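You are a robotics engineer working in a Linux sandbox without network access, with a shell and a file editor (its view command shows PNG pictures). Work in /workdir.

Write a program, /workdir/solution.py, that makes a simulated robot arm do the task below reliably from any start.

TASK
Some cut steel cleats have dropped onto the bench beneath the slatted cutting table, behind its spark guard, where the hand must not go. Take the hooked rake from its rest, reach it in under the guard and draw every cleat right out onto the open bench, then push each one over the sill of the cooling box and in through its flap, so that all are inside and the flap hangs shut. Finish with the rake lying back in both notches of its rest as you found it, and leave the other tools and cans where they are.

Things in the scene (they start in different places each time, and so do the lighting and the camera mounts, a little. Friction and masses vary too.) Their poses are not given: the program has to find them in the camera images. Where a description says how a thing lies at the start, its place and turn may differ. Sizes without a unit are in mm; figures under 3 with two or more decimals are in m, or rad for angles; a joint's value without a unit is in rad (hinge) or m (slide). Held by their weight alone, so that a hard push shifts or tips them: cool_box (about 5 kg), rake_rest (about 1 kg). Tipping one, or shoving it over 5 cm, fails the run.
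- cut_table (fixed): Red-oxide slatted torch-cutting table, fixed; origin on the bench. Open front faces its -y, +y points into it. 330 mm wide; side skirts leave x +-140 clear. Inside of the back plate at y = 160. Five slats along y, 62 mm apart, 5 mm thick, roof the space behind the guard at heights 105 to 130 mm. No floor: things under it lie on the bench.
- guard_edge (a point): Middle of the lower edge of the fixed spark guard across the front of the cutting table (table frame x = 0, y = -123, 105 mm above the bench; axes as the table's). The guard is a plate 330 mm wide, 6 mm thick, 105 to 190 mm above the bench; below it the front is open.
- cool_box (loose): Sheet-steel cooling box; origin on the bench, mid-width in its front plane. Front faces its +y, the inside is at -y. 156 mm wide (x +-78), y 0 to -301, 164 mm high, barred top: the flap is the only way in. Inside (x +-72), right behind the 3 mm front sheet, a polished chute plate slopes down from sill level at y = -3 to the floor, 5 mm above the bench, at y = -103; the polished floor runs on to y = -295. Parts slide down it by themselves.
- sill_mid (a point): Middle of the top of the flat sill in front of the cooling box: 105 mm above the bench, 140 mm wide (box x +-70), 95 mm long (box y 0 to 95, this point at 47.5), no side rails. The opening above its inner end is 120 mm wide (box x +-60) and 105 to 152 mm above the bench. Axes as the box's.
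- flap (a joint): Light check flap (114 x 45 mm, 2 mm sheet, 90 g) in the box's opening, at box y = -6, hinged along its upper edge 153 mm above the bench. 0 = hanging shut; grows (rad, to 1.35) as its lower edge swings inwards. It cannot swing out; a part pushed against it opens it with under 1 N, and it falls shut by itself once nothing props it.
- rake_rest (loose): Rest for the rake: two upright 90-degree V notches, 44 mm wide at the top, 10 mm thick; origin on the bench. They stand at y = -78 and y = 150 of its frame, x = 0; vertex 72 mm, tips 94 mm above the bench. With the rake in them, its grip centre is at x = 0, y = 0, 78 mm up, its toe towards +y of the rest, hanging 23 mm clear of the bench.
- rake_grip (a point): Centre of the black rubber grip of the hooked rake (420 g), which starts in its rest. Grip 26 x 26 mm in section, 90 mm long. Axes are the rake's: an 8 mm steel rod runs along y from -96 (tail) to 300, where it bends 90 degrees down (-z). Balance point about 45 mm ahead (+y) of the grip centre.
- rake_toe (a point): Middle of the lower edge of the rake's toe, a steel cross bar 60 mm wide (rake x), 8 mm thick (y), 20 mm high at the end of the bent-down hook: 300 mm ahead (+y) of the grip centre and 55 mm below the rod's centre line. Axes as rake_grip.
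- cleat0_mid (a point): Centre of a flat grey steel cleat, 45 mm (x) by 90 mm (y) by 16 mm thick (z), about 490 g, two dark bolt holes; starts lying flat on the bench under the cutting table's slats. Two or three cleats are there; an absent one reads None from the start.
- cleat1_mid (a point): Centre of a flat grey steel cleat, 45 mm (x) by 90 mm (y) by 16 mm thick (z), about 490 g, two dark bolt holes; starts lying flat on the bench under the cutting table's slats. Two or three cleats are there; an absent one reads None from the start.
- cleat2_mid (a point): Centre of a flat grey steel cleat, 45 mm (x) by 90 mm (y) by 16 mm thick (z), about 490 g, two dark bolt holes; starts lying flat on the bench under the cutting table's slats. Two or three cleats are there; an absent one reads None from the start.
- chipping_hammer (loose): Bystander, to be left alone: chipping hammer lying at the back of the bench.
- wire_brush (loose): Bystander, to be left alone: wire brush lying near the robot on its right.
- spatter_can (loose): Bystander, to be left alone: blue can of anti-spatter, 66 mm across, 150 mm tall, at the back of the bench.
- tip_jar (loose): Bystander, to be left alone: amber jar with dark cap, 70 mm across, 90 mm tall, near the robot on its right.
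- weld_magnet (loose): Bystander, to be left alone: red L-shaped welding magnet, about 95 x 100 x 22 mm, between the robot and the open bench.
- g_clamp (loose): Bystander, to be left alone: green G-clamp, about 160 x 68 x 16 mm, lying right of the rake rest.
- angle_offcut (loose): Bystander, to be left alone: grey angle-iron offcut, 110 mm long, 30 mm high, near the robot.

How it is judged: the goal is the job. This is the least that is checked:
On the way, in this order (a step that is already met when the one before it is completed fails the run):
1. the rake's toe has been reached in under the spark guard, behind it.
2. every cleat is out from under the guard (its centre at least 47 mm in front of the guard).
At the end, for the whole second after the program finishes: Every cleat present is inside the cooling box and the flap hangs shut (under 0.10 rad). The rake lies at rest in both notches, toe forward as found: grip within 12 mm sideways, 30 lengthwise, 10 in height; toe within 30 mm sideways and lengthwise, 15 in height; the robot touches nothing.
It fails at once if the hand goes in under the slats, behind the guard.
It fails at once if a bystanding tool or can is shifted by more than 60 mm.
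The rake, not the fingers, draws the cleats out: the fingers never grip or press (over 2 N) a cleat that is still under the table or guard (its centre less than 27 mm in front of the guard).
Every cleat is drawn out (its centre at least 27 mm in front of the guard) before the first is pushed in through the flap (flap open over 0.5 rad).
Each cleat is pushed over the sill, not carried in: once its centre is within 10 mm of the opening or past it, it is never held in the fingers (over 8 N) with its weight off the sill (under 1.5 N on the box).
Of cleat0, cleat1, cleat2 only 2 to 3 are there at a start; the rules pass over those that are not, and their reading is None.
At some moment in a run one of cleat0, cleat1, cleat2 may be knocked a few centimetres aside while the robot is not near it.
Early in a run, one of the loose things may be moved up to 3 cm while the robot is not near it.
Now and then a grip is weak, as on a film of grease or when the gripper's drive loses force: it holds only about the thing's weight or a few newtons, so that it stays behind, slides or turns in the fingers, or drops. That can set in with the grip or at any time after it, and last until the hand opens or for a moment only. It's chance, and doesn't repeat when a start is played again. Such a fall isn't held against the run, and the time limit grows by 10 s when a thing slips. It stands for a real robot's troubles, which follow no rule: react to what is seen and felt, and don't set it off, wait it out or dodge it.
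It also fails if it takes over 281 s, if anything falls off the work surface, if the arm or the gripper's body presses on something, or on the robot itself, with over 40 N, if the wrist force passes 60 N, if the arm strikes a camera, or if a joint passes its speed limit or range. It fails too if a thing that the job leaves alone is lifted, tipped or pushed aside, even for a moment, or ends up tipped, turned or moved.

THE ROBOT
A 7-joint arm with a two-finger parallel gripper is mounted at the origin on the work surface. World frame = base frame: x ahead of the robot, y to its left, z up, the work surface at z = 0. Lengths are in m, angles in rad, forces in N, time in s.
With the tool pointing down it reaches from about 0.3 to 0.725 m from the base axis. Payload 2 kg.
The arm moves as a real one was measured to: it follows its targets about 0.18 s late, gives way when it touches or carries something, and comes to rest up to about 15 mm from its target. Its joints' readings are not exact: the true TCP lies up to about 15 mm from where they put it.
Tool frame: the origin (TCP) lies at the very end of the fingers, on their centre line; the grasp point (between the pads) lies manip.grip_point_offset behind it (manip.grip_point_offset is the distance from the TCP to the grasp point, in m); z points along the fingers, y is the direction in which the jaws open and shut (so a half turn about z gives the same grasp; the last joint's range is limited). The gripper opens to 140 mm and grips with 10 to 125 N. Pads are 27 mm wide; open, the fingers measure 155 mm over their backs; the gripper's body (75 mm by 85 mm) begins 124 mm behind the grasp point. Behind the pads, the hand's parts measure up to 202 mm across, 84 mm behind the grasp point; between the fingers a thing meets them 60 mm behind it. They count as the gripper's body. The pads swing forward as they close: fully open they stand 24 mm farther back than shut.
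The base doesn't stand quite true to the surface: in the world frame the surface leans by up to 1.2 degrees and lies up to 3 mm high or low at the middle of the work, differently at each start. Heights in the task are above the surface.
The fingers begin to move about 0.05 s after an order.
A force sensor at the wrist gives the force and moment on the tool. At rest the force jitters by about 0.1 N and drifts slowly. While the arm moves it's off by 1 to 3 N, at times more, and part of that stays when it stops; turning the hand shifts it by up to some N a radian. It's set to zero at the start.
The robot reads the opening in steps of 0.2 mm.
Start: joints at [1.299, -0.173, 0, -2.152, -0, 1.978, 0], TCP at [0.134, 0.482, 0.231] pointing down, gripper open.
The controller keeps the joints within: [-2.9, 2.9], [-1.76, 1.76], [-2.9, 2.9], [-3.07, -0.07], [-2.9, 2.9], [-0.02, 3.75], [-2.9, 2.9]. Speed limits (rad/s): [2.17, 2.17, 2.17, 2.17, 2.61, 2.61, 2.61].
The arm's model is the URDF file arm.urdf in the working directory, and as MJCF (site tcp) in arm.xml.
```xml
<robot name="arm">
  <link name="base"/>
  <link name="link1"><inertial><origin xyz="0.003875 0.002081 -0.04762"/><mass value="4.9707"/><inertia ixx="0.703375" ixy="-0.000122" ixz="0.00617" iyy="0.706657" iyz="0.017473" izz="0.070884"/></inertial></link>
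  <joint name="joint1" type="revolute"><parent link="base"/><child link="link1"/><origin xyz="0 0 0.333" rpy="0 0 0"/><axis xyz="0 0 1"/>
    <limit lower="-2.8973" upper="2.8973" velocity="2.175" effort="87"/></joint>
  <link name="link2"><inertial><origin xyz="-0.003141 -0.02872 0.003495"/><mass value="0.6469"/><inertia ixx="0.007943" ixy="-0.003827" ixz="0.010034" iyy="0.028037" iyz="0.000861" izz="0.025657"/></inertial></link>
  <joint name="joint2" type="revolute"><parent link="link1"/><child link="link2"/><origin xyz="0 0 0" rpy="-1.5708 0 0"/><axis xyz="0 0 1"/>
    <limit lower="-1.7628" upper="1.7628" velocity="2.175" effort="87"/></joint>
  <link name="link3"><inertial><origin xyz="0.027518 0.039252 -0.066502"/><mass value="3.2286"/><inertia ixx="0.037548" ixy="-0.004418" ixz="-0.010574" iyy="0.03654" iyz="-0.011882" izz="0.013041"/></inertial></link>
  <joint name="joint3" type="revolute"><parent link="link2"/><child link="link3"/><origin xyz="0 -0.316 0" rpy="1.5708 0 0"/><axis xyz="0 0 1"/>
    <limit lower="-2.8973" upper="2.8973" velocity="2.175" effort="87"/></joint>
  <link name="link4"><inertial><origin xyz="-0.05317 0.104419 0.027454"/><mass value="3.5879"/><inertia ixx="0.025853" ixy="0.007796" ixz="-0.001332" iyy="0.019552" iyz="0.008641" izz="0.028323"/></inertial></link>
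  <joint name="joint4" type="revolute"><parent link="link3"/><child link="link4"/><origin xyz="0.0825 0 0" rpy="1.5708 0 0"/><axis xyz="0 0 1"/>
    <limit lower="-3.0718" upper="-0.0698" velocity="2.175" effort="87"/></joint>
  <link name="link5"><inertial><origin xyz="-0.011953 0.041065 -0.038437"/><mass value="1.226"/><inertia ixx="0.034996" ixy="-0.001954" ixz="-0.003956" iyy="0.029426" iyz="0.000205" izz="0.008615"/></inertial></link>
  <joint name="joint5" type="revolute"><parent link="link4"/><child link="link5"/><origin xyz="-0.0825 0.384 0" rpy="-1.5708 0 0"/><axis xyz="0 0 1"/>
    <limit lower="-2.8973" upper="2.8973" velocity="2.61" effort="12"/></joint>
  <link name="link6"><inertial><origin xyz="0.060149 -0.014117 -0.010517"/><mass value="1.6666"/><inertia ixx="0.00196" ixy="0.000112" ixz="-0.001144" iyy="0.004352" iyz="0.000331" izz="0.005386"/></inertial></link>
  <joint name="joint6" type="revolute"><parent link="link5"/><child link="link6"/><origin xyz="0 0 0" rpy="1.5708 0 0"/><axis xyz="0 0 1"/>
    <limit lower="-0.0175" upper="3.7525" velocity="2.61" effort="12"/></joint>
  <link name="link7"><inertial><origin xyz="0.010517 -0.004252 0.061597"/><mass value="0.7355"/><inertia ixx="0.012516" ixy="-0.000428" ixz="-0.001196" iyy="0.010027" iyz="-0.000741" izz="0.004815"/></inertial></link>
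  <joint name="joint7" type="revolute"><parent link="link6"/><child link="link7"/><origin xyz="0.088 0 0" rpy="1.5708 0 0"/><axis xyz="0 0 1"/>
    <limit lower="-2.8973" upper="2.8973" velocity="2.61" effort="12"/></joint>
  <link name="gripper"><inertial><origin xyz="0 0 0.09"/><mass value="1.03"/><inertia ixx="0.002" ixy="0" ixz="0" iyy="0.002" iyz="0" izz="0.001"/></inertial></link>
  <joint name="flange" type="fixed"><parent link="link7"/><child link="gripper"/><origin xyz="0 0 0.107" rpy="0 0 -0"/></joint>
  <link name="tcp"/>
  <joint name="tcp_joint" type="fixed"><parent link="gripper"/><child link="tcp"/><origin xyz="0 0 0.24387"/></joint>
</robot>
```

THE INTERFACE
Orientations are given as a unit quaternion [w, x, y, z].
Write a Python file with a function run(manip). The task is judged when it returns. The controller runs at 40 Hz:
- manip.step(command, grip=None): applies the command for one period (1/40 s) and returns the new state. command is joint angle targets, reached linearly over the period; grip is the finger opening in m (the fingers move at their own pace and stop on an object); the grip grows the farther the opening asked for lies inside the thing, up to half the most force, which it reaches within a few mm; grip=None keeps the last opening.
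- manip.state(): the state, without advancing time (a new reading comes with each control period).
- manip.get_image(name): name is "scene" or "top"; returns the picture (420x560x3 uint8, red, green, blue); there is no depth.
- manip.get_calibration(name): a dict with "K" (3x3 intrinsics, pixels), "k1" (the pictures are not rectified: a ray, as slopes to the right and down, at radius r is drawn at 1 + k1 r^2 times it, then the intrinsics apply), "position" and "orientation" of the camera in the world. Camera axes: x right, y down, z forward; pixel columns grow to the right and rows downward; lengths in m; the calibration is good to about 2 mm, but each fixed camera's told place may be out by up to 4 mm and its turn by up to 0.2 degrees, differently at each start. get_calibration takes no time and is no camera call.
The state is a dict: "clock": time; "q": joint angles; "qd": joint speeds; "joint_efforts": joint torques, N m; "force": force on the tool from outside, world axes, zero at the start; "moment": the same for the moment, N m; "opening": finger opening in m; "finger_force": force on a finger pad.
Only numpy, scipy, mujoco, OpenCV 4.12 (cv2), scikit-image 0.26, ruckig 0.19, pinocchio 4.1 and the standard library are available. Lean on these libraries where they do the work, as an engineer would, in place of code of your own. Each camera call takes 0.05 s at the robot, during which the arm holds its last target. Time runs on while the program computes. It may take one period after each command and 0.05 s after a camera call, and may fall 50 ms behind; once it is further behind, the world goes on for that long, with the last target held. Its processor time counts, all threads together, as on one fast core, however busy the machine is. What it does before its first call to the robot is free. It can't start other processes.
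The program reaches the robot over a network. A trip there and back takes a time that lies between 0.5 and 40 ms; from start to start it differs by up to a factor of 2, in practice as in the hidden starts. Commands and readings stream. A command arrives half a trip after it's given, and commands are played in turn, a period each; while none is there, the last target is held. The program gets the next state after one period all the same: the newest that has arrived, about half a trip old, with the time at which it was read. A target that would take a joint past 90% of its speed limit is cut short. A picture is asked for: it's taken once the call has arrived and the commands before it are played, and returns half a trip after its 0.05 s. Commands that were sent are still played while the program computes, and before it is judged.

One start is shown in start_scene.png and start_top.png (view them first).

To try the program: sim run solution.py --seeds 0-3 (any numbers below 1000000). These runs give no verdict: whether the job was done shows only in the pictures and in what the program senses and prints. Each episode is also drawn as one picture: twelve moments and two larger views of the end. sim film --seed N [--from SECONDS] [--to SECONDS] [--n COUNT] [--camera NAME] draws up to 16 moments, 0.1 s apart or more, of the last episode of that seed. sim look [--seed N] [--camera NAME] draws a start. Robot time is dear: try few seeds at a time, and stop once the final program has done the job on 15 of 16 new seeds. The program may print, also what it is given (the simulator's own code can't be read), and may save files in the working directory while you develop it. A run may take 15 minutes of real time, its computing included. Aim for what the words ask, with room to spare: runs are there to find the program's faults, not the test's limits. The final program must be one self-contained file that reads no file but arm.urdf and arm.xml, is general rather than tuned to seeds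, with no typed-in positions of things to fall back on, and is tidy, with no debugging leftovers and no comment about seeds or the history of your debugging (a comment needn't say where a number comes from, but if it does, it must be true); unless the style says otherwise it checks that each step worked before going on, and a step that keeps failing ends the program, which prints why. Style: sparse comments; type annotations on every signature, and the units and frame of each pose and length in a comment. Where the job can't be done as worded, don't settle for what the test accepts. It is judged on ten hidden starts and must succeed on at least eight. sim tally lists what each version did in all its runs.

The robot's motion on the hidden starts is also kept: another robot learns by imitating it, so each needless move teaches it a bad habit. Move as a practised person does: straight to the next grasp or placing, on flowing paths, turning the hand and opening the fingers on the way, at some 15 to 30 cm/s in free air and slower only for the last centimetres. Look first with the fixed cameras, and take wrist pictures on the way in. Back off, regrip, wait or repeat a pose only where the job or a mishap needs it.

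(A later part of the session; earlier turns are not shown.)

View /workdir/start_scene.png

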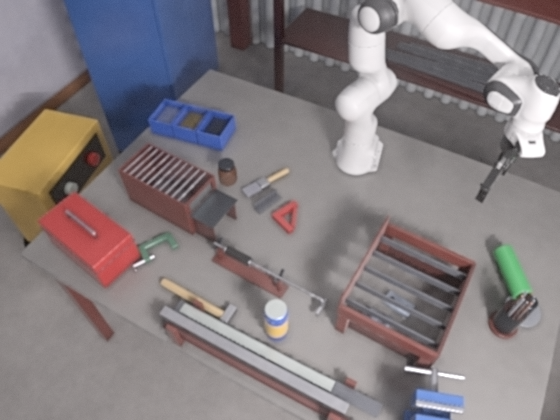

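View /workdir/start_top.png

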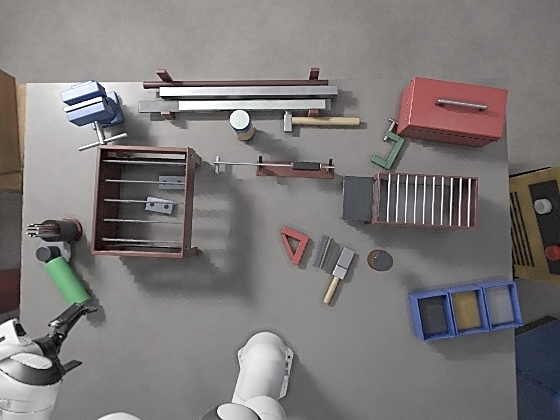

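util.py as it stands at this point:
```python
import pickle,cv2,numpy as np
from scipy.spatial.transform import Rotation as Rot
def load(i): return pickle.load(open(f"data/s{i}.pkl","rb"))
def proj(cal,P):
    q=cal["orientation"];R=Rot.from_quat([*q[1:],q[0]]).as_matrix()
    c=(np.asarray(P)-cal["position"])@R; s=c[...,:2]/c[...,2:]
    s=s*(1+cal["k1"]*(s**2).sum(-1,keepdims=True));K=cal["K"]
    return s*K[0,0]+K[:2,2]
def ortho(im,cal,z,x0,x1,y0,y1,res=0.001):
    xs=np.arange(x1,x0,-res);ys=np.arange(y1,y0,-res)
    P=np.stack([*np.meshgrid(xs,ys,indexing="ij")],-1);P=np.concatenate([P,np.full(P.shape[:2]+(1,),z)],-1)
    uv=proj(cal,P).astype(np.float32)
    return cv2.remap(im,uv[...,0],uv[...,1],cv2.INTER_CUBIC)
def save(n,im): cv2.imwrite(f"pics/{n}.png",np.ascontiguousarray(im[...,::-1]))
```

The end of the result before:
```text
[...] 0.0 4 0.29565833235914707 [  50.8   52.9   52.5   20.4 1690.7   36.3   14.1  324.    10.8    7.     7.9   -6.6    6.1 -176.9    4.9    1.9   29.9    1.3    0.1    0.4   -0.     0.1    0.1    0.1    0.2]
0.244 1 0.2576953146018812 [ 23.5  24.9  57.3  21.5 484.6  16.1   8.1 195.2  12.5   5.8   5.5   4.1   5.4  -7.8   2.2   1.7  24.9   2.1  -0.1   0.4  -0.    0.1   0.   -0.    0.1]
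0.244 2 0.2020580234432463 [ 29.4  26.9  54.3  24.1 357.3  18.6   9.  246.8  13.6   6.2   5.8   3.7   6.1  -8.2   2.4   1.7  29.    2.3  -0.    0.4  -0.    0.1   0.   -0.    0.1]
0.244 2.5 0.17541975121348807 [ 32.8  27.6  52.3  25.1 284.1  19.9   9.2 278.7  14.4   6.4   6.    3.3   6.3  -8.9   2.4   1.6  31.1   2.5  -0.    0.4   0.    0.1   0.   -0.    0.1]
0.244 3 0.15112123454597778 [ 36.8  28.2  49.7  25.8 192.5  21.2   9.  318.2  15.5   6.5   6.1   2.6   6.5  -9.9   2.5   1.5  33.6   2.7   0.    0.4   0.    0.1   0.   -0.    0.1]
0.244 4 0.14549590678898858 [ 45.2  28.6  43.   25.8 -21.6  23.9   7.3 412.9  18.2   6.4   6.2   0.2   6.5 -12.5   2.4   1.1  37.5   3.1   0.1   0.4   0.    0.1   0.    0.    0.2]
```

```bash
cd /workdir; cat > tri.py <<'E'
from util import *
def ray(cal,uv):
    q=cal["orientation"];R=Rot.from_quat([*q[1:],q[0]]).as_matrix();K=cal["K"]
    s=(np.array(uv)-K[:2,2])/K[0,0];u=s.copy()
    for _ in range(8):u=s/(1+cal["k1"]*(u@u))
    v=R@np.r_[u,1];return cal["position"],v/np.linalg.norm(v)
d=load(3)
def tri(a,b):
    a=(np.array(a)+.5)/4.5-.5+[100,130];b=(np.array(b)+.5)/5-.5+[120,110]
    (p,u),(q,v)=ray(d["top_cal"],a),ray(d["scene_cal"],b)
    t=np.linalg.lstsq(np.c_[u,-v],q-p,rcond=None)[0];return ((p+t[0]*u)*1000).round(),((q+t[1]*v)*1000).round()
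for n,a,b in [("back far",(103,197),(1565,955)),("back near",(93,682),(1705,528)),("guard far",(508,198),(1100,705)),("guard near",(500,688),(1287,335)),("legfar",(553,228),(1070,878)),
 ("sill far",(1118,263),(497,497)),("sill near",(1095,456),(630,372)),("box bk far",(1713,314),(52,213)),("box bk near",(1688,540),(200,86)),("box fr far",(1270,260),(378,385)),("rest",(720,184),(856,850)),("rest",(1063,188),(497,690)),("rest",(722,120),(826,903))]:
    print(n,*tri(a,b))
ims=[]
for i in (1,3,6,5):
    im=load(i)["top"][130:310,70:500].astype(np.float32)
    r=(im[...,0]-im[...,1]);b=(im[...,2]-im[...,0])/(im.mean(2)+20)
    ims.append(np.hstack([np.clip(80+r*3,0,255),np.clip(128+b*900,0,255)]))
cv2.imwrite("pics/a.png",cv2.resize(np.vstack(ims),None,fx=2.2,fy=2.2))
E
python tri.py
```

View /workdir/pics/a.png

```text
back far [580. 452. 156.] [579. 454. 156.]
back near [244. 449. 142.] [245. 448. 141.]
guard far [578. 161. 199.] [576. 164. 199.]
guard near [252. 159. 178.] [252. 158. 178.]
legfar [588. 167.   3.] [587. 170.   3.]
sill far [ 556. -260.  103.] [ 558. -264.  104.]
sill near [ 417. -247.   89.] [ 417. -246.   89.]
box bk far [ 523. -658.  154.] [ 520. -652.  151.]
box bk near [ 368. -643.  147.] [ 366. -638.  145.]
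box fr far [ 552. -353.  165.] [ 551. -351.  164.]
rest [627.  37.  -7.] [627.  38.  -7.]
rest [ 631. -234.  -12.] [ 630. -234.  -12.]
rest [676.  36.   4.] [674.  40.   4.]
[ WARN:0@0.177] global loadsave.cpp:1063 imwrite_ Unsupported depth image for selected encoder is fallbacked to CV_8U.
```

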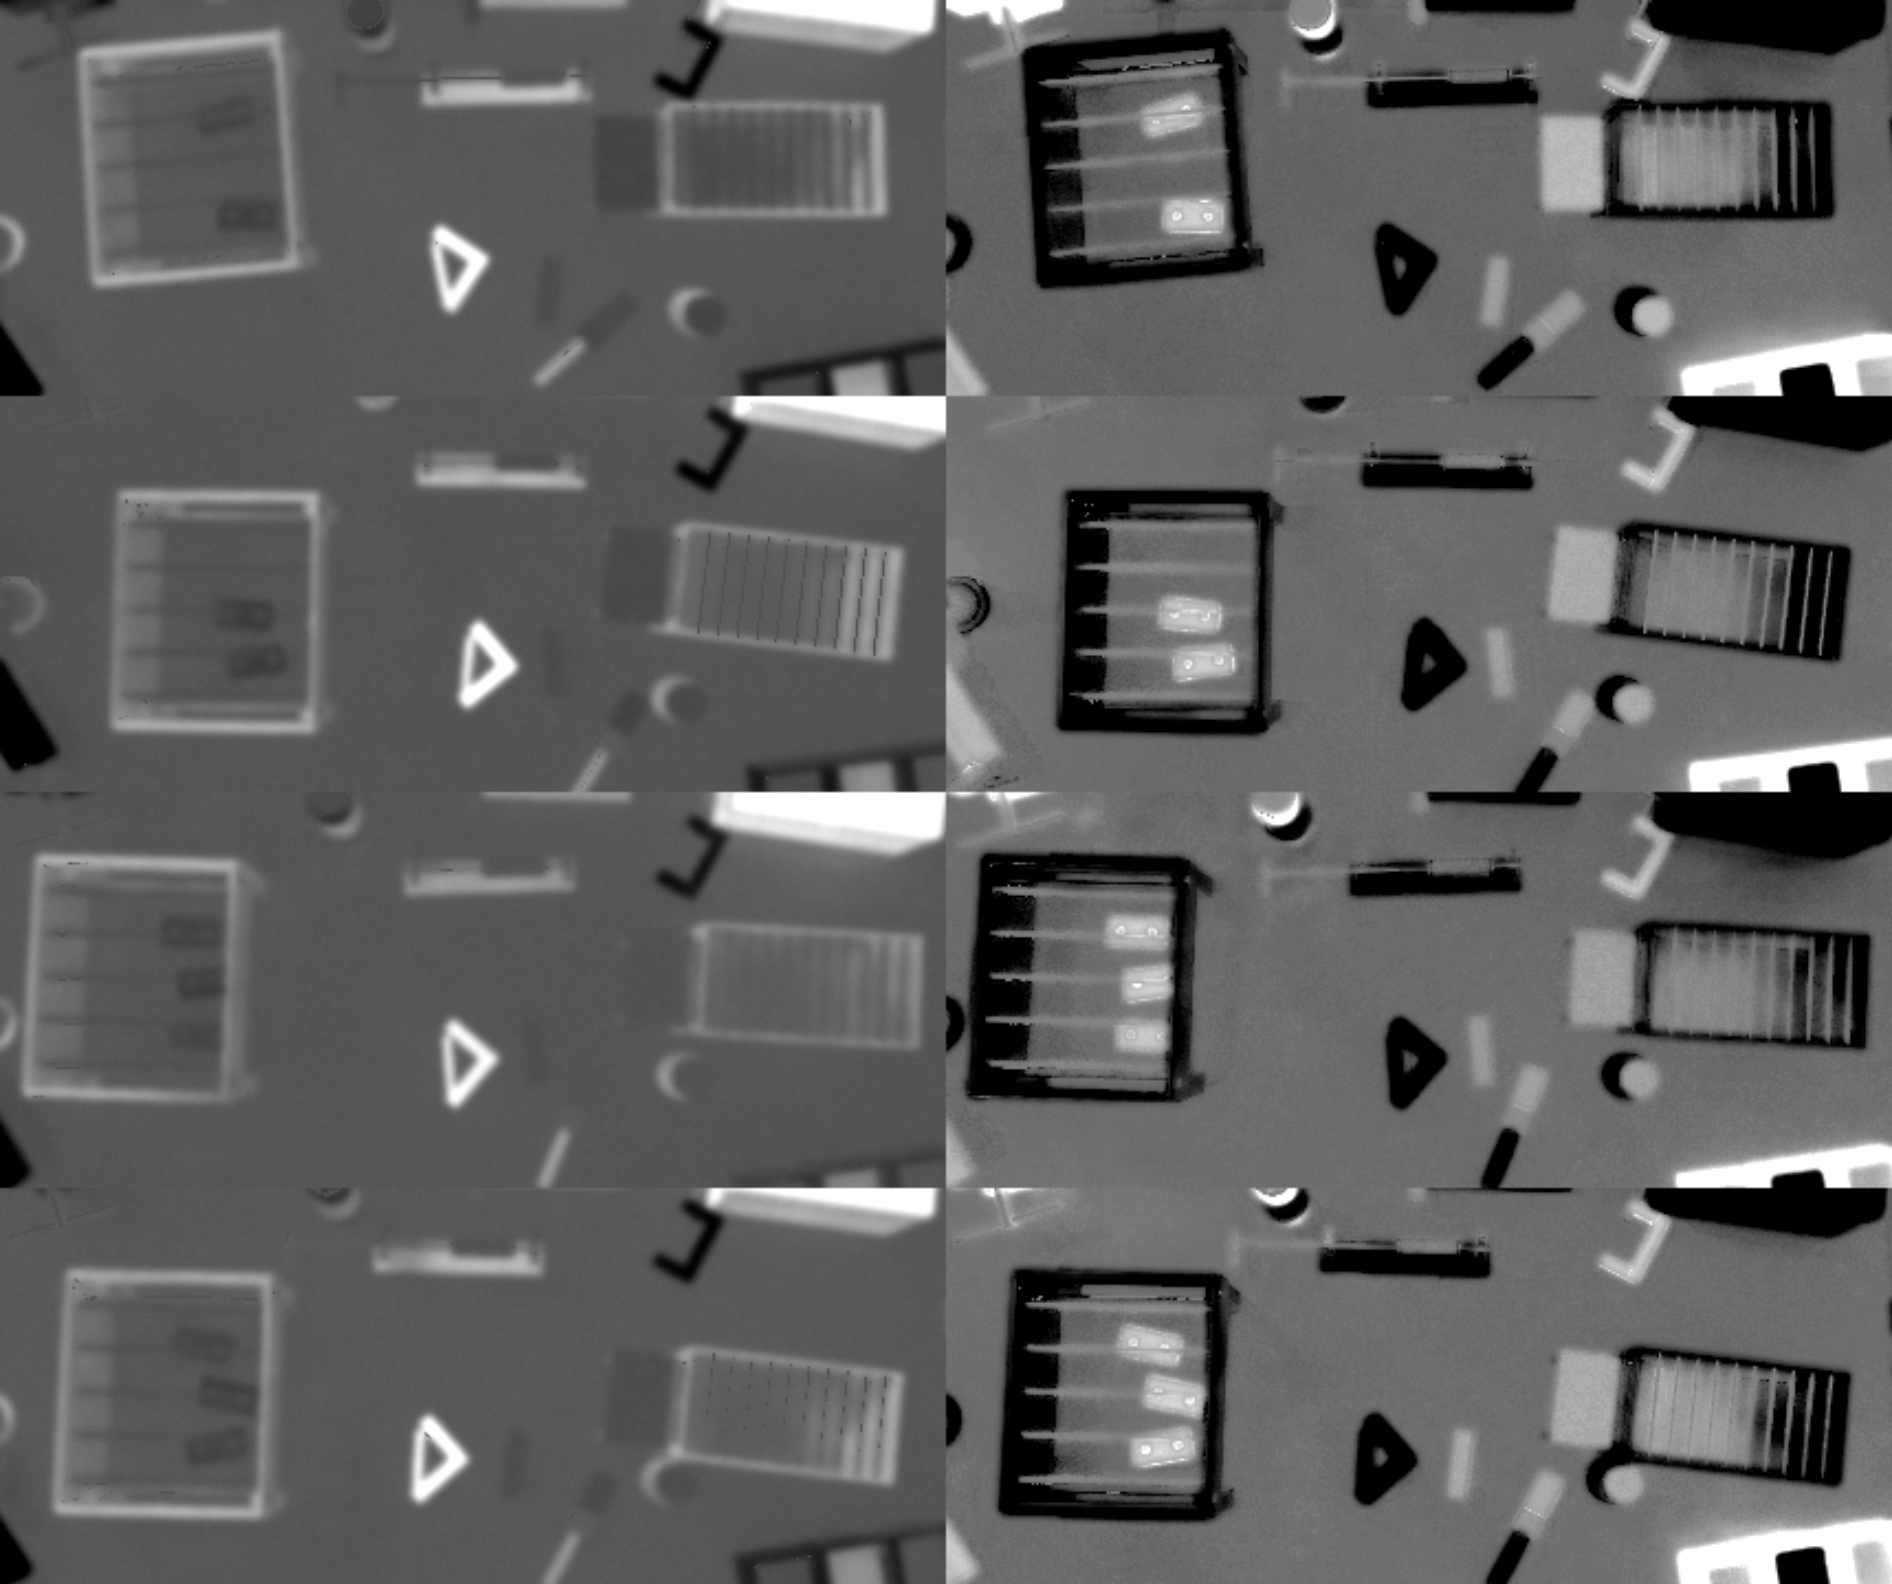

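```bash
cd /workdir; mkdir -p src; cat > src/a_head.py <<'E'
"""Rake steel cleats out from under a cutting table and push them into the cooling box.

Lengths are in m, angles in rad, forces in N, times in s. A pose is a 4x4 matrix. Poses and
points are in the bench frame (the world frame laid on the bench, so that z is the height above
it) unless a comment names another frame.
"""
from __future__ import annotations

from collections import deque
from collections.abc import Callable, Iterator, Sequence
from dataclasses import dataclass
from itertools import product
from typing import Any

import cv2
import mujoco
import numpy as np
from scipy.interpolate import BSpline
from scipy.ndimage import gaussian_filter1d
from scipy.spatial.transform import Rotation

Array = np.ndarray

# Shapes are lists of boxes (x0, x1, y0, y1, z0, z1), m, in the thing's own frame.
TABLE = np.array([
    [-165, 165, -126, -120, 105, 190],
    [-165, -155, -120, 170, 105, 150], [155, 165, -120, 170, 105, 150],
    [-165, 165, 160, 170, 0, 150],
    [-165, -140, -126, -96, 0, 105], [140, 165, -126, -96, 0, 105],
    [-165, -140, 140, 170, 0, 105], [140, 165, 140, 170, 0, 105],
    [-144, -140, -96, 140, 0, 90], [140, 144, -96, 140, 0, 90]]) / 1000
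SLATS = np.array([[x - 2.5, x + 2.5, -120, 160, 105, 130] for x in range(-124, 125, 62)]) / 1000
BOX = np.array([[-78, 78, -301, 0, 0, 164], [-70, 70, 0, 95, 101, 105],
                [-70, -66, 0, 95, 0, 101], [66, 70, 0, 95, 0, 101]]) / 1000
REST = np.array([[-25, 25, -98, 170, 0, 8]]) / 1000
NOTCHES = np.array([[-26, 26, -83, -73, 0, 96], [-26, 26, 145, 155, 0, 96]]) / 1000
GRIP = np.array([[-13, 13, -45, 45, -13, 13]]) / 1000
STEEL = np.array([[-4, 4, -96, 304, -4, 4], [-4, 4, 296, 304, -35, 0],
                  [-30, 30, 296, 304, -55, -35]]) / 1000
CLEAT = np.array([[-22.5, 22.5, -45, 45, 0, 16]]) / 1000
MAGNET = np.array([[-45, 45, -70, 70, 0, 22]]) / 1000


class Failure(Exception):
    """A step of the job could not be done."""


# ---------------------------------------------------------------- geometry

def pose(position: Sequence[float] = (0, 0, 0), rotvec: Sequence[float] = (0, 0, 0)) -> Array:
    matrix = np.eye(4)
    matrix[:3, :3] = cv2.Rodrigues(np.array(rotvec, float))[0]
    matrix[:3, 3] = position
    return matrix


def flat(x: float, y: float, yaw: float, z: float = 0.0) -> Array:
    return pose((x, y, z), (0, 0, yaw))


def inv(matrix: Array) -> Array:
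    return np.linalg.inv(matrix)


def apply(matrix: Array, points: Array | Sequence[float]) -> Array:
    return np.asarray(points) @ matrix[:3, :3].T + matrix[:3, 3]


def rotvec_of(matrix: Array) -> Array:
    return Rotation.from_matrix(matrix[:3, :3]).as_rotvec()


def yaw_of(matrix: Array) -> float:
    """Turn about z that the frame's y axis has from the bench's y axis."""
    return float(np.arctan2(-matrix[0, 1], matrix[1, 1]))


def wrap(angle: float, period: float = 2 * np.pi) -> float:
    return (angle + period / 2) % period - period / 2


def unit(vectors: Array) -> Array:
    return vectors / (np.linalg.norm(vectors, axis=-1, keepdims=True) + 1e-12)


def corners(boxes: Array) -> Array:
    return boxes[:, np.array(list(product((0, 1), (2, 3), (4, 5))))]


def distance(points: Array, frame: Array, boxes: Array) -> Array:
    """Signed distance from each point to the nearest of the boxes, which stand at `frame`."""
    local = apply(inv(frame), points)[..., None, :]
    out = np.maximum(boxes[:, 0::2] - local, local - boxes[:, 1::2])
    return (np.linalg.norm(np.maximum(out, 0), axis=-1) + np.minimum(out.max(-1), 0)).min(-1)


def blocked(eye: Array, points: Array, boxes: Array, reach: float = np.inf) -> Array:
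    """Whether each ray from `eye` meets a box within `reach` times the way to its point."""
    rate = 1 / (points - eye + 1e-12)[:, None, :]
    a, b = (boxes[:, 0::2] - eye) * rate, (boxes[:, 1::2] - eye) * rate
    enter, leave = np.minimum(a, b).max(-1), np.maximum(a, b).min(-1)
    return ((enter < leave) & (enter < reach)).any(-1)


def jacobian(function: Callable[[Array], Array], x: Array) -> tuple[Array, Array]:
    value = function(x)
    return value, np.stack([(function(x + 1e-5 * e) - value) / 1e-5 for e in np.eye(len(x))], -1)


E
cat > src/b_vision.py <<'E'
# ---------------------------------------------------------------- pictures

@dataclass
class Camera:
    frame: Array  # pose of the camera: x right, y down, z forward
    intrinsics: Array  # pixels
    k1: float

    @staticmethod
    def told(calibration: dict[str, Any]) -> Camera:
        """The camera as its calibration places it, in the world frame."""
        frame = pose(calibration["position"])
        frame[:3, :3] = Rotation.from_quat(np.roll(calibration["orientation"], -1)).as_matrix()
        return Camera(frame, np.asarray(calibration["K"]), calibration["k1"])

    def at(self, frame: Array) -> Camera:
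        return Camera(frame, self.intrinsics, self.k1)

    @property
    def eye(self) -> Array:
        return self.frame[:3, 3]

    def project(self, points: Array) -> Array:
        local = (points - self.eye) @ self.frame[:3, :3]
        slope = local[..., :2] / local[..., 2:]
        slope = slope * (1 + self.k1 * np.minimum((slope ** 2).sum(-1, keepdims=True), 1.5))
        return slope * np.diag(self.intrinsics)[:2] + self.intrinsics[:2, 2]


def sample(image: Array, pixels: Array) -> Array:
    grid = pixels.astype(np.float32).reshape(-1, pixels.shape[-2], 2)
    return cv2.remap(image, grid, None, cv2.INTER_LINEAR).reshape(pixels.shape[:-1])


class View:
    """One picture as brightness and colour channels, with a mask of what nothing hides."""

    def __init__(self, camera: Camera, picture: Array) -> None:
        self.camera = camera
        rgb = picture.astype(np.float32)
        grey = cv2.cvtColor(rgb, cv2.COLOR_RGB2GRAY)
        level = cv2.GaussianBlur(grey, (0, 0), 1.2) + 20
        red, blue = (rgb[..., 0] - rgb[..., 1]) / level, (rgb[..., 2] - rgb[..., 0]) / level
        red, blue = red - np.median(red[::4, ::4]), blue - np.median(blue[::4, ::4])
        self.channels = {"light": np.log(grey + 20), "red": np.clip(red / 0.2, 0, 1.5),
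                         "blue": np.clip(blue / 0.1, 0, 1.3)}
        self.clear = np.ones(grey.shape, np.float32)

    def hide(self, hulls: Sequence[Array]) -> None:
        """Masks the outline of each set of points."""
        for hull in hulls:
            pixels = np.rint(self.camera.project(hull) * 8).astype(np.int32)
            cv2.fillConvexPoly(self.clear, cv2.convexHull(pixels), 0, shift=3)

    def sees(self, points: Array) -> Array:
        return sample(self.clear, self.camera.project(points)) > 0.99


@dataclass
class Patch:
    """Part of a template: the mean of a channel over some rectangles, times a weight."""
    channel: str
    weight: float
    areas: Sequence[Sequence[float]]  # (x0, x1, y0, y1), m, in the thing's frame


def border(x0: float, x1: float, y0: float, y1: float, width: float) -> list[Sequence[float]]:
    return [(x0 - width, x0, y0, y1), (x1, x1 + width, y0, y1),
            (x0, x1, y0 - width, y0), (x0, x1, y1, y1 + width)]


def search(view: View, template: Sequence[Patch], height: float, region: Sequence[float],
           yaws: Array, step: float, count: int = 1) -> list[tuple[float, Array]]:
    """Best scores and poses of a level template at `height`; region is (x0, x1, y0, y1)."""
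    reach = max(np.hypot(np.abs(a[:2]).max(), np.abs(a[2:]).max())
                for patch in template for a in np.array(patch.areas))
    n = int(reach / step) + 1
    xs = np.arange(region[0] - n * step, region[1] + (n + 0.5) * step, step)
    ys = np.arange(region[2] - n * step, region[3] + (n + 0.5) * step, step)
    grid = np.stack([*np.meshgrid(xs, ys), np.full((len(ys), len(xs)), height)], -1)
    pixels = view.camera.project(grid)
    clear = sample(view.clear, pixels)
    maps = {p.channel: sample(view.channels[p.channel], pixels) * clear for p in template}
    scores = np.zeros((len(yaws), len(ys) - 2 * n, len(xs) - 2 * n), np.float32)
    fine = 4
    for score, yaw in zip(scores, yaws):
        turn = flat(0, 0, yaw)[:2, :2] * fine / step
        for patch in template:
            kernel = np.zeros(((2 * n + 1) * fine,) * 2, np.float32)
            for x0, x1, y0, y1 in patch.areas:
                quad = np.array([(x0, y0), (x1, y0), (x1, y1), (x0, y1)]) @ turn.T
                cv2.fillConvexPoly(kernel, np.rint(quad + (len(kernel) - 1) / 2).astype(np.int32), 1)
            kernel = cv2.resize(kernel, (2 * n + 1,) * 2, interpolation=cv2.INTER_AREA)
            kernel /= kernel.sum()
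            seen = cv2.matchTemplate(clear, kernel, cv2.TM_CCORR)
            total = cv2.matchTemplate(maps[patch.channel], kernel, cv2.TM_CCORR)
            score += patch.weight * total / np.maximum(seen, 0.01) - 10 * np.maximum(0.3 - seen, 0)
    found = []
    for _ in range(count):
        k, j, i = np.unravel_index(scores.argmax(), scores.shape)
        best = flat(xs[i + n], ys[j + n], yaws[k])
        found.append((float(scores[k, j, i]), best))
        local = np.abs(apply(inv(best), grid[n:-n, n:-n]))
        scores[:, (local[..., 0] < 0.04) & (local[..., 1] < 0.06)] = -np.inf
    return found


def around(frame: Array, radius: float) -> tuple[float, float, float, float]:
    x, y = frame[:2, 3]
    return x - radius, x + radius, y - radius, y + radius


@dataclass
class Outline:
    """Silhouette points of a thing in its own frame, with the outward direction at each."""
    points: Array
    outward: Array

    @staticmethod
    def of(boxes: Array, frame: Array, camera: Camera, spacing: float = 0.01,
           others: Array | None = None) -> Outline:
        """The silhouette of the boxes, less what adjoins the `others` in the same frame."""
        eye = apply(inv(frame), camera.eye)
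        points, along = [], []
        for box, axis in product(corners(boxes), range(3)):
            bit = 4 >> axis
            count = int((box[bit, axis] - box[0, axis]) / spacing)
            shares = (np.arange(count)[:, None] + 0.5) / max(count, 1)
            for i in (i for i in range(8) if not i & bit):
                points.append(box[i] + shares * (box[i + bit] - box[i]))
                along.append(np.tile(np.eye(3)[axis], (count, 1)))
        points = np.vstack(points)
        side = unit(np.cross(np.vstack(along), points - eye))
        points, side = np.vstack([points, points]), np.vstack([side, -side])
        solid = boxes if others is None else np.vstack([boxes, others])
        for offset in (0.0005, 0.004, 0.008):
            keep = ~blocked(eye, points + offset * side, solid)
            points, side = points[keep], side[keep]
        return Outline(points, side)

    def pixels(self, frame: Array, camera: Camera) -> tuple[Array, Array]:
        """Pixels and outward image normals."""
        at = camera.project(apply(frame, self.points))
        return at, unit(camera.project(apply(frame, self.points + 0.001 * self.outward)) - at)


def find_edges(view: View, channel: str, sign: int, pixels: Array, normals: Array,
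               reach: float) -> tuple[Array, Array]:
    """Strongest edge within `reach` pixels along each normal, and a weight for it.

    The channel rises outwards for sign 1, falls for -1 and may do either for 0.
    """
    offsets = np.arange(-reach - 0.5, reach + 0.51, 0.25)
    line = pixels[:, None] + offsets[:, None] * normals[:, None]
    image = view.channels[channel]
    slope = sample(image, line + 0.75 * normals[:, None]) - sample(image, line - 0.75 * normals[:, None])
    slope = gaussian_filter1d(slope, 1.5, axis=1)
    slope = sign * slope if sign else np.abs(slope)
    peak = (slope[:, 1:-1] > slope[:, :-2]) & (slope[:, 1:-1] >= slope[:, 2:])
    merit = peak * slope[:, 1:-1] * np.exp(-0.5 * (offsets[1:-1] / reach) ** 2)
    rows, k = np.arange(len(pixels)), merit.argmax(1) + 1
    a, b, c = slope[rows, k - 1], slope[rows, k], slope[rows, k + 1]
    shift = offsets[k] + 0.25 * np.clip(0.5 * (a - c) / (a - 2 * b + c - 1e-9), -1, 1)
    weight = np.clip(merit.max(1) / 0.12 - 0.25, 0, 1) * (sample(view.clear, line).min(1) > 0.99)
    return pixels + shift[:, None] * normals, weight


@dataclass
class Target:
    """An outline to be fitted in one view; `place` gives its pose and camera for parameters."""
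    view: View
    outline: Outline
    place: Callable[[Array], tuple[Array, Camera]]
    coarse: tuple[str, int]  # channel and sign for the first, wide passes
    sign: int = 0  # of the brightness edge in the last passes


def fit(targets: Sequence[Target], sigma: Array, reaches: Sequence[float]) -> tuple[Array, Array]:
    """Parameters, zero-mean with spread `sigma`, that lay the outlines on the pictures' edges.

    Also returns the share of each outline that found its edge.
    """
    x = np.zeros(len(sigma))
    support = np.zeros(len(targets))
    for reach in reaches:
        rows, gaps, weights = [], [], []
        for target in targets:
            def project(y: Array, target: Target = target) -> Array:
                frame, camera = target.place(y)
                return camera.project(apply(frame, target.outline.points))
            pixels, normals = target.outline.pixels(*target.place(x))
            channel, sign = target.coarse if reach > 2 else ("light", target.sign)
            edges, weight = find_edges(target.view, channel, sign, pixels, normals, reach)
            rows.append(np.einsum("ni,nik->nk", normals, jacobian(project, x)[1]))
            gaps.append(((edges - pixels) * normals).sum(1))
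            weights.append(weight)
        a, gap, weight = np.vstack(rows), np.concatenate(gaps), np.concatenate(weights)
        change = np.zeros_like(x)
        for scale in (reach, reach / 2, reach / 4, reach / 4):
            w = weight / (1 + ((gap - a @ change) / scale) ** 2)
            change = np.linalg.solve((a.T * w) @ a + np.diag(sigma ** -2.0), (a.T * w) @ gap - x / sigma ** 2)
        x = x + change
        support = np.array([np.mean((w > 0.2) & (np.abs(g - r @ change) < 1))
                            for r, g, w in zip(rows, gaps, weights)])
    return x, support


TABLE_LOOK = [Patch("red", 1, border(-0.155, 0.155, -0.12, 0.16, 0.012)),
              Patch("red", -0.5, border(-0.18, 0.18, -0.165, 0.185, 0.012)),
              Patch("red", -0.5, [(-0.11, 0.11, -0.1, 0.08)])]
BOX_LOOK = [Patch("red", 1, border(-0.07, 0.07, -0.293, -0.008, 0.008)),
            Patch("red", -1, border(-0.09, 0.09, -0.313, 0.035, 0.012)),
            Patch("red", -0.5, [(-0.05, 0.05, -0.2, -0.04)]),
            Patch("blue", 0.5, [(-0.05, 0.05, 0.03, 0.095)])]
REST_LOOK = [Patch("red", 1, [(-0.022, 0.022, -0.095, 0.167)]),
             Patch("red", -1, border(-0.032, 0.032, -0.105, 0.177, 0.02))]
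WORKSPACE = (0.2, 0.8, -0.6, 0.6)


def find_fixture(view: View, name: str, template: Sequence[Patch], height: float,
                 region: Sequence[float], yaws: Array, step: float) -> Array:
    score, frame = search(view, template, height, region, yaws, step)[0]
    if score < 0.35:
        raise Failure(f"cannot see the {name}")
    return search(view, template, height, around(frame, 0.012),
                  yaw_of(frame) + np.linspace(-0.08, 0.08, 7), 0.004)[0][1]


def survey(top: View, scene: View) -> tuple[Array, list[Array]]:
    """Finds the table, box and rest, and from them the bench and both cameras' true poses.

    The views' cameras come in the world frame and leave in the bench frame. Returns the
    robot base's pose and the three fixtures' poses.
    """
    turn = np.radians(np.arange(0, 360, 7.5))
    box = find_fixture(top, "cooling box", BOX_LOOK, 0.164, WORKSPACE, turn, 0.01)
    facing = np.radians(np.arange(-60, 61, 7.5)) + yaw_of(box)
    table = find_fixture(top, "cutting table", TABLE_LOOK, 0.155, WORKSPACE, facing, 0.01)
    rest = find_fixture(top, "rake rest", REST_LOOK, 0.008, WORKSPACE, facing, 0.01)
    frames = [table, box, rest]
    middle = pose((table[:3, 3] + box[:3, 3]) / 2)
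    views, told = (top, scene), (top.camera, scene.camera)

    def base(x: Array) -> Array:
        return middle @ pose((0, 0, x[0]), (x[1], x[2], 0)) @ inv(middle)

    def place(x: Array, thing: int, eye: int) -> tuple[Array, Camera]:
        error = x[3 + 6 * eye:9 + 6 * eye]
        return (frames[thing] @ flat(*x[15 + 3 * thing:18 + 3 * thing]),
                told[eye].at(base(x) @ told[eye].frame @ pose(error[:3], error[3:])))

    targets = [Target(views[e], Outline.of(shape, frames[t], told[e], others=other),
                      lambda x, t=t, e=e: place(x, t, e), ("red", -1))
               for t, (shape, other) in enumerate(((TABLE, TABLE_INSIDE), (BOX, None), (REST, REST_ABOVE)))
               for e in (0, 1)]
    sigma = np.r_[0.002, 0.012, 0.012, np.tile([0.002] * 3 + [0.0017] * 3, 2), np.tile([0.02, 0.02, 0.1], 3)]
    x, support = fit(targets, sigma, (6, 4, 3, 2, 1.5, 1.5))
    if support[::2].min() < 0.3:
        raise Failure("the fixtures do not match their outlines")
    top.camera, scene.camera = place(x, 0, 0)[1], place(x, 0, 1)[1]
    survey.dbg = x, support, targets
    return base(x), [place(x, t, 0)[0] for t in range(3)]


TABLE_INSIDE = np.array([[-165, 165, -120, 170, 0, 130]]) / 1000 * [0.85, 0.85, 0.8, 0.95, 1, 1]
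TABLE_INSIDE = np.array([[-163, 163, -120, 168, 105, 149], [-142, 142, -96, 160, 0, 105]]) / 1000
REST_ABOVE = np.vstack([NOTCHES[:, :] * [0.3, 0.3, 1, 1, 1, 1], np.vstack([GRIP, STEEL]) + [0, 0, 0, 0, 0.078, 0.078]])
E
cat > build.sh <<'E'
cat src/[a-z]_*.py > solution.py
E
sh build.sh; cat > v1.py <<'E'
from util import *
import solution as S,time,sys
np.set_printoptions(precision=2,suppress=True,linewidth=200)
def views(d): return [S.View(S.Camera.told(d[n+"_cal"]),d[n]) for n in("top","scene")]
if __name__=="__main__":
  for i in range(12):
    d=load(i);t=time.process_time();top,sc=views(d);base,fr=S.survey(top,sc);x,sup,tg=S.survey.dbg
    print(i,"%.2f"%(time.process_time()-t),(x[:15]*1000).round(1),sup,[np.r_[f[:2,3]*1000,np.degrees(S.yaw_of(f))].round() for f in fr])
    if i==int(sys.argv[1]):
        for k,n in enumerate(("top","scene")):
            o=[(70,130),(100,110)][k];Z=4.3
            im=cv2.warpAffine(d[n],np.array([[Z,0,-Z*o[0]],[0,Z,-Z*o[1]]]),(1850,[800,1100][k]),flags=cv2.INTER_CUBIC)
            for t in tg[k::2]:
                for p in t.outline.pixels(*t.place(x))[0]: cv2.circle(im,tuple(((p-o)*Z).round().astype(int)),1,(0,255,0),-1)
            save("ab"[k],im)
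E
python v1.py 3
```

View /workdir/pics/a.png

View /workdir/pics/b.png

```text
0 0.26 [  1.3 -18.6 -10.    1.    3.4  -0.   -2.6   1.    0.5  -0.7   2.   -3.3  -2.1  -1.3  -0.3] [0.8  0.52 0.79 0.76 0.85 0.97] [array([438., 340.,  -5.]), array([ 469., -337.,    4.]), array([ 666., -197.,   -4.])]
1 0.26 [  2.7   6.7 -17.8   1.8  -0.7   0.4   1.    1.3   0.7   2.1  -1.6  -2.5   1.7   1.8  -0.5] [0.83 0.8  0.7  0.49 0.89 1.  ] [array([528., 303.,   4.]), array([ 514., -351.,   -1.]), array([ 649., -169.,    1.])]
2 0.26 [ 1.3 -9.9  3.  -1.8  0.7 -0.9 -0.8 -1.5  0.2 -2.  -0.3 -0.3  0.4 -2.4 -0.1] [0.71 0.84 0.81 0.62 1.   1.  ] [array([484., 322.,  -4.]), array([ 448., -399.,   -8.]), array([ 646., -200.,   -3.])]
3 0.26 [ 2.8 -2.1 20.1 -1.4 -0.4 -1.2  0.  -1.2  0.6 -1.1 -1.7 -0.7  2.  -1.5 -0.5] [0.66 0.66 0.85 0.6  1.   0.88] [array([413., 278.,   1.]), array([ 479., -346.,   -6.]), array([ 652., -133.,    0.])]
4 0.26 [  0.8  -1.  -13.9   1.5   1.5  -0.9  -1.2   0.8   0.9   0.7   1.7  -1.3  -1.7  -0.2  -0.4] [0.87 0.72 0.77 0.7  0.88 0.76] [array([489., 356.,  -4.]), array([ 492., -348.,   -6.]), array([ 671., -114.,   -0.])]
5 0.26 [  1.4 -14.5  -0.1   1.3   0.   -1.1  -0.1   1.2  -0.    1.2   0.5  -0.6  -0.5   1.2   0.1] [0.83 0.69 0.77 0.66 0.93 0.88] [array([448., 324.,  -2.]), array([ 430., -375.,   -8.]), array([ 668., -101.,   -2.])]
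6 0.26 [ 0.2 -6.1  0.   0.1 -0.7  0.2  0.6  0.2 -0.4  0.5 -0.7  0.1  0.8  0.8  0.4] [0.84 0.6  0.45 0.2  0.8  0.97] [array([485., 371.,  -2.]), array([805., 400.,   0.]), array([ 662., -143.,    2.])]
7 0.26 [  1.9 -22.9  -7.3  -0.    2.6  -1.2  -2.1   0.    0.5  -1.3   1.5  -2.2  -1.4  -1.9  -0.2] [0.85 0.61 0.89 0.7  0.88 0.94] [array([495., 359.,  -3.]), array([ 458., -333.,    5.]), array([ 668., -215.,   -2.])]
8 0.26 [  4.2 -10.2 -16.2   0.7   0.2  -2.9  -0.    0.7   0.6   0.4  -0.4  -1.3   0.2   0.   -0.4] [0.84 0.55 0.72 0.75 0.79 0.82] [array([527., 346.,  -4.]), array([ 509., -381.,   -4.]), array([ 688., -197.,   -0.])]
9 0.26 [  0.5   5.8 -14.1   0.5   1.    0.3  -0.7  -0.5   0.5  -0.1   0.4  -1.3  -0.2  -1.    0.1] [0.9  0.81 0.82 0.69 0.92 0.91] [array([431., 287.,   3.]), array([ 447., -401.,    7.]), array([ 649., -146.,   -3.])]
10 0.26 [  1.6 -12.7 -26.2  -0.4   0.1  -2.3   0.3  -0.3  -0.8  -0.5   0.3   0.6  -0.4  -0.2   0.8] [0.83 0.73 0.72 0.72 0.98 0.79] [array([522., 361.,  -3.]), array([ 496., -441.,    5.]), array([ 661., -104.,   -1.])]
11 0.26 [ 3.4 11.9  2.  -0.5 -0.7 -2.9  0.6 -0.5  0.7 -0.1 -0.9  0.1  0.9 -0.5 -0.6] [0.7  0.83 0.66 0.61 0.98 0.94] [array([487., 287.,  -4.]), array([ 506., -394.,   -6.]), array([ 642., -206.,    0.])]
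```

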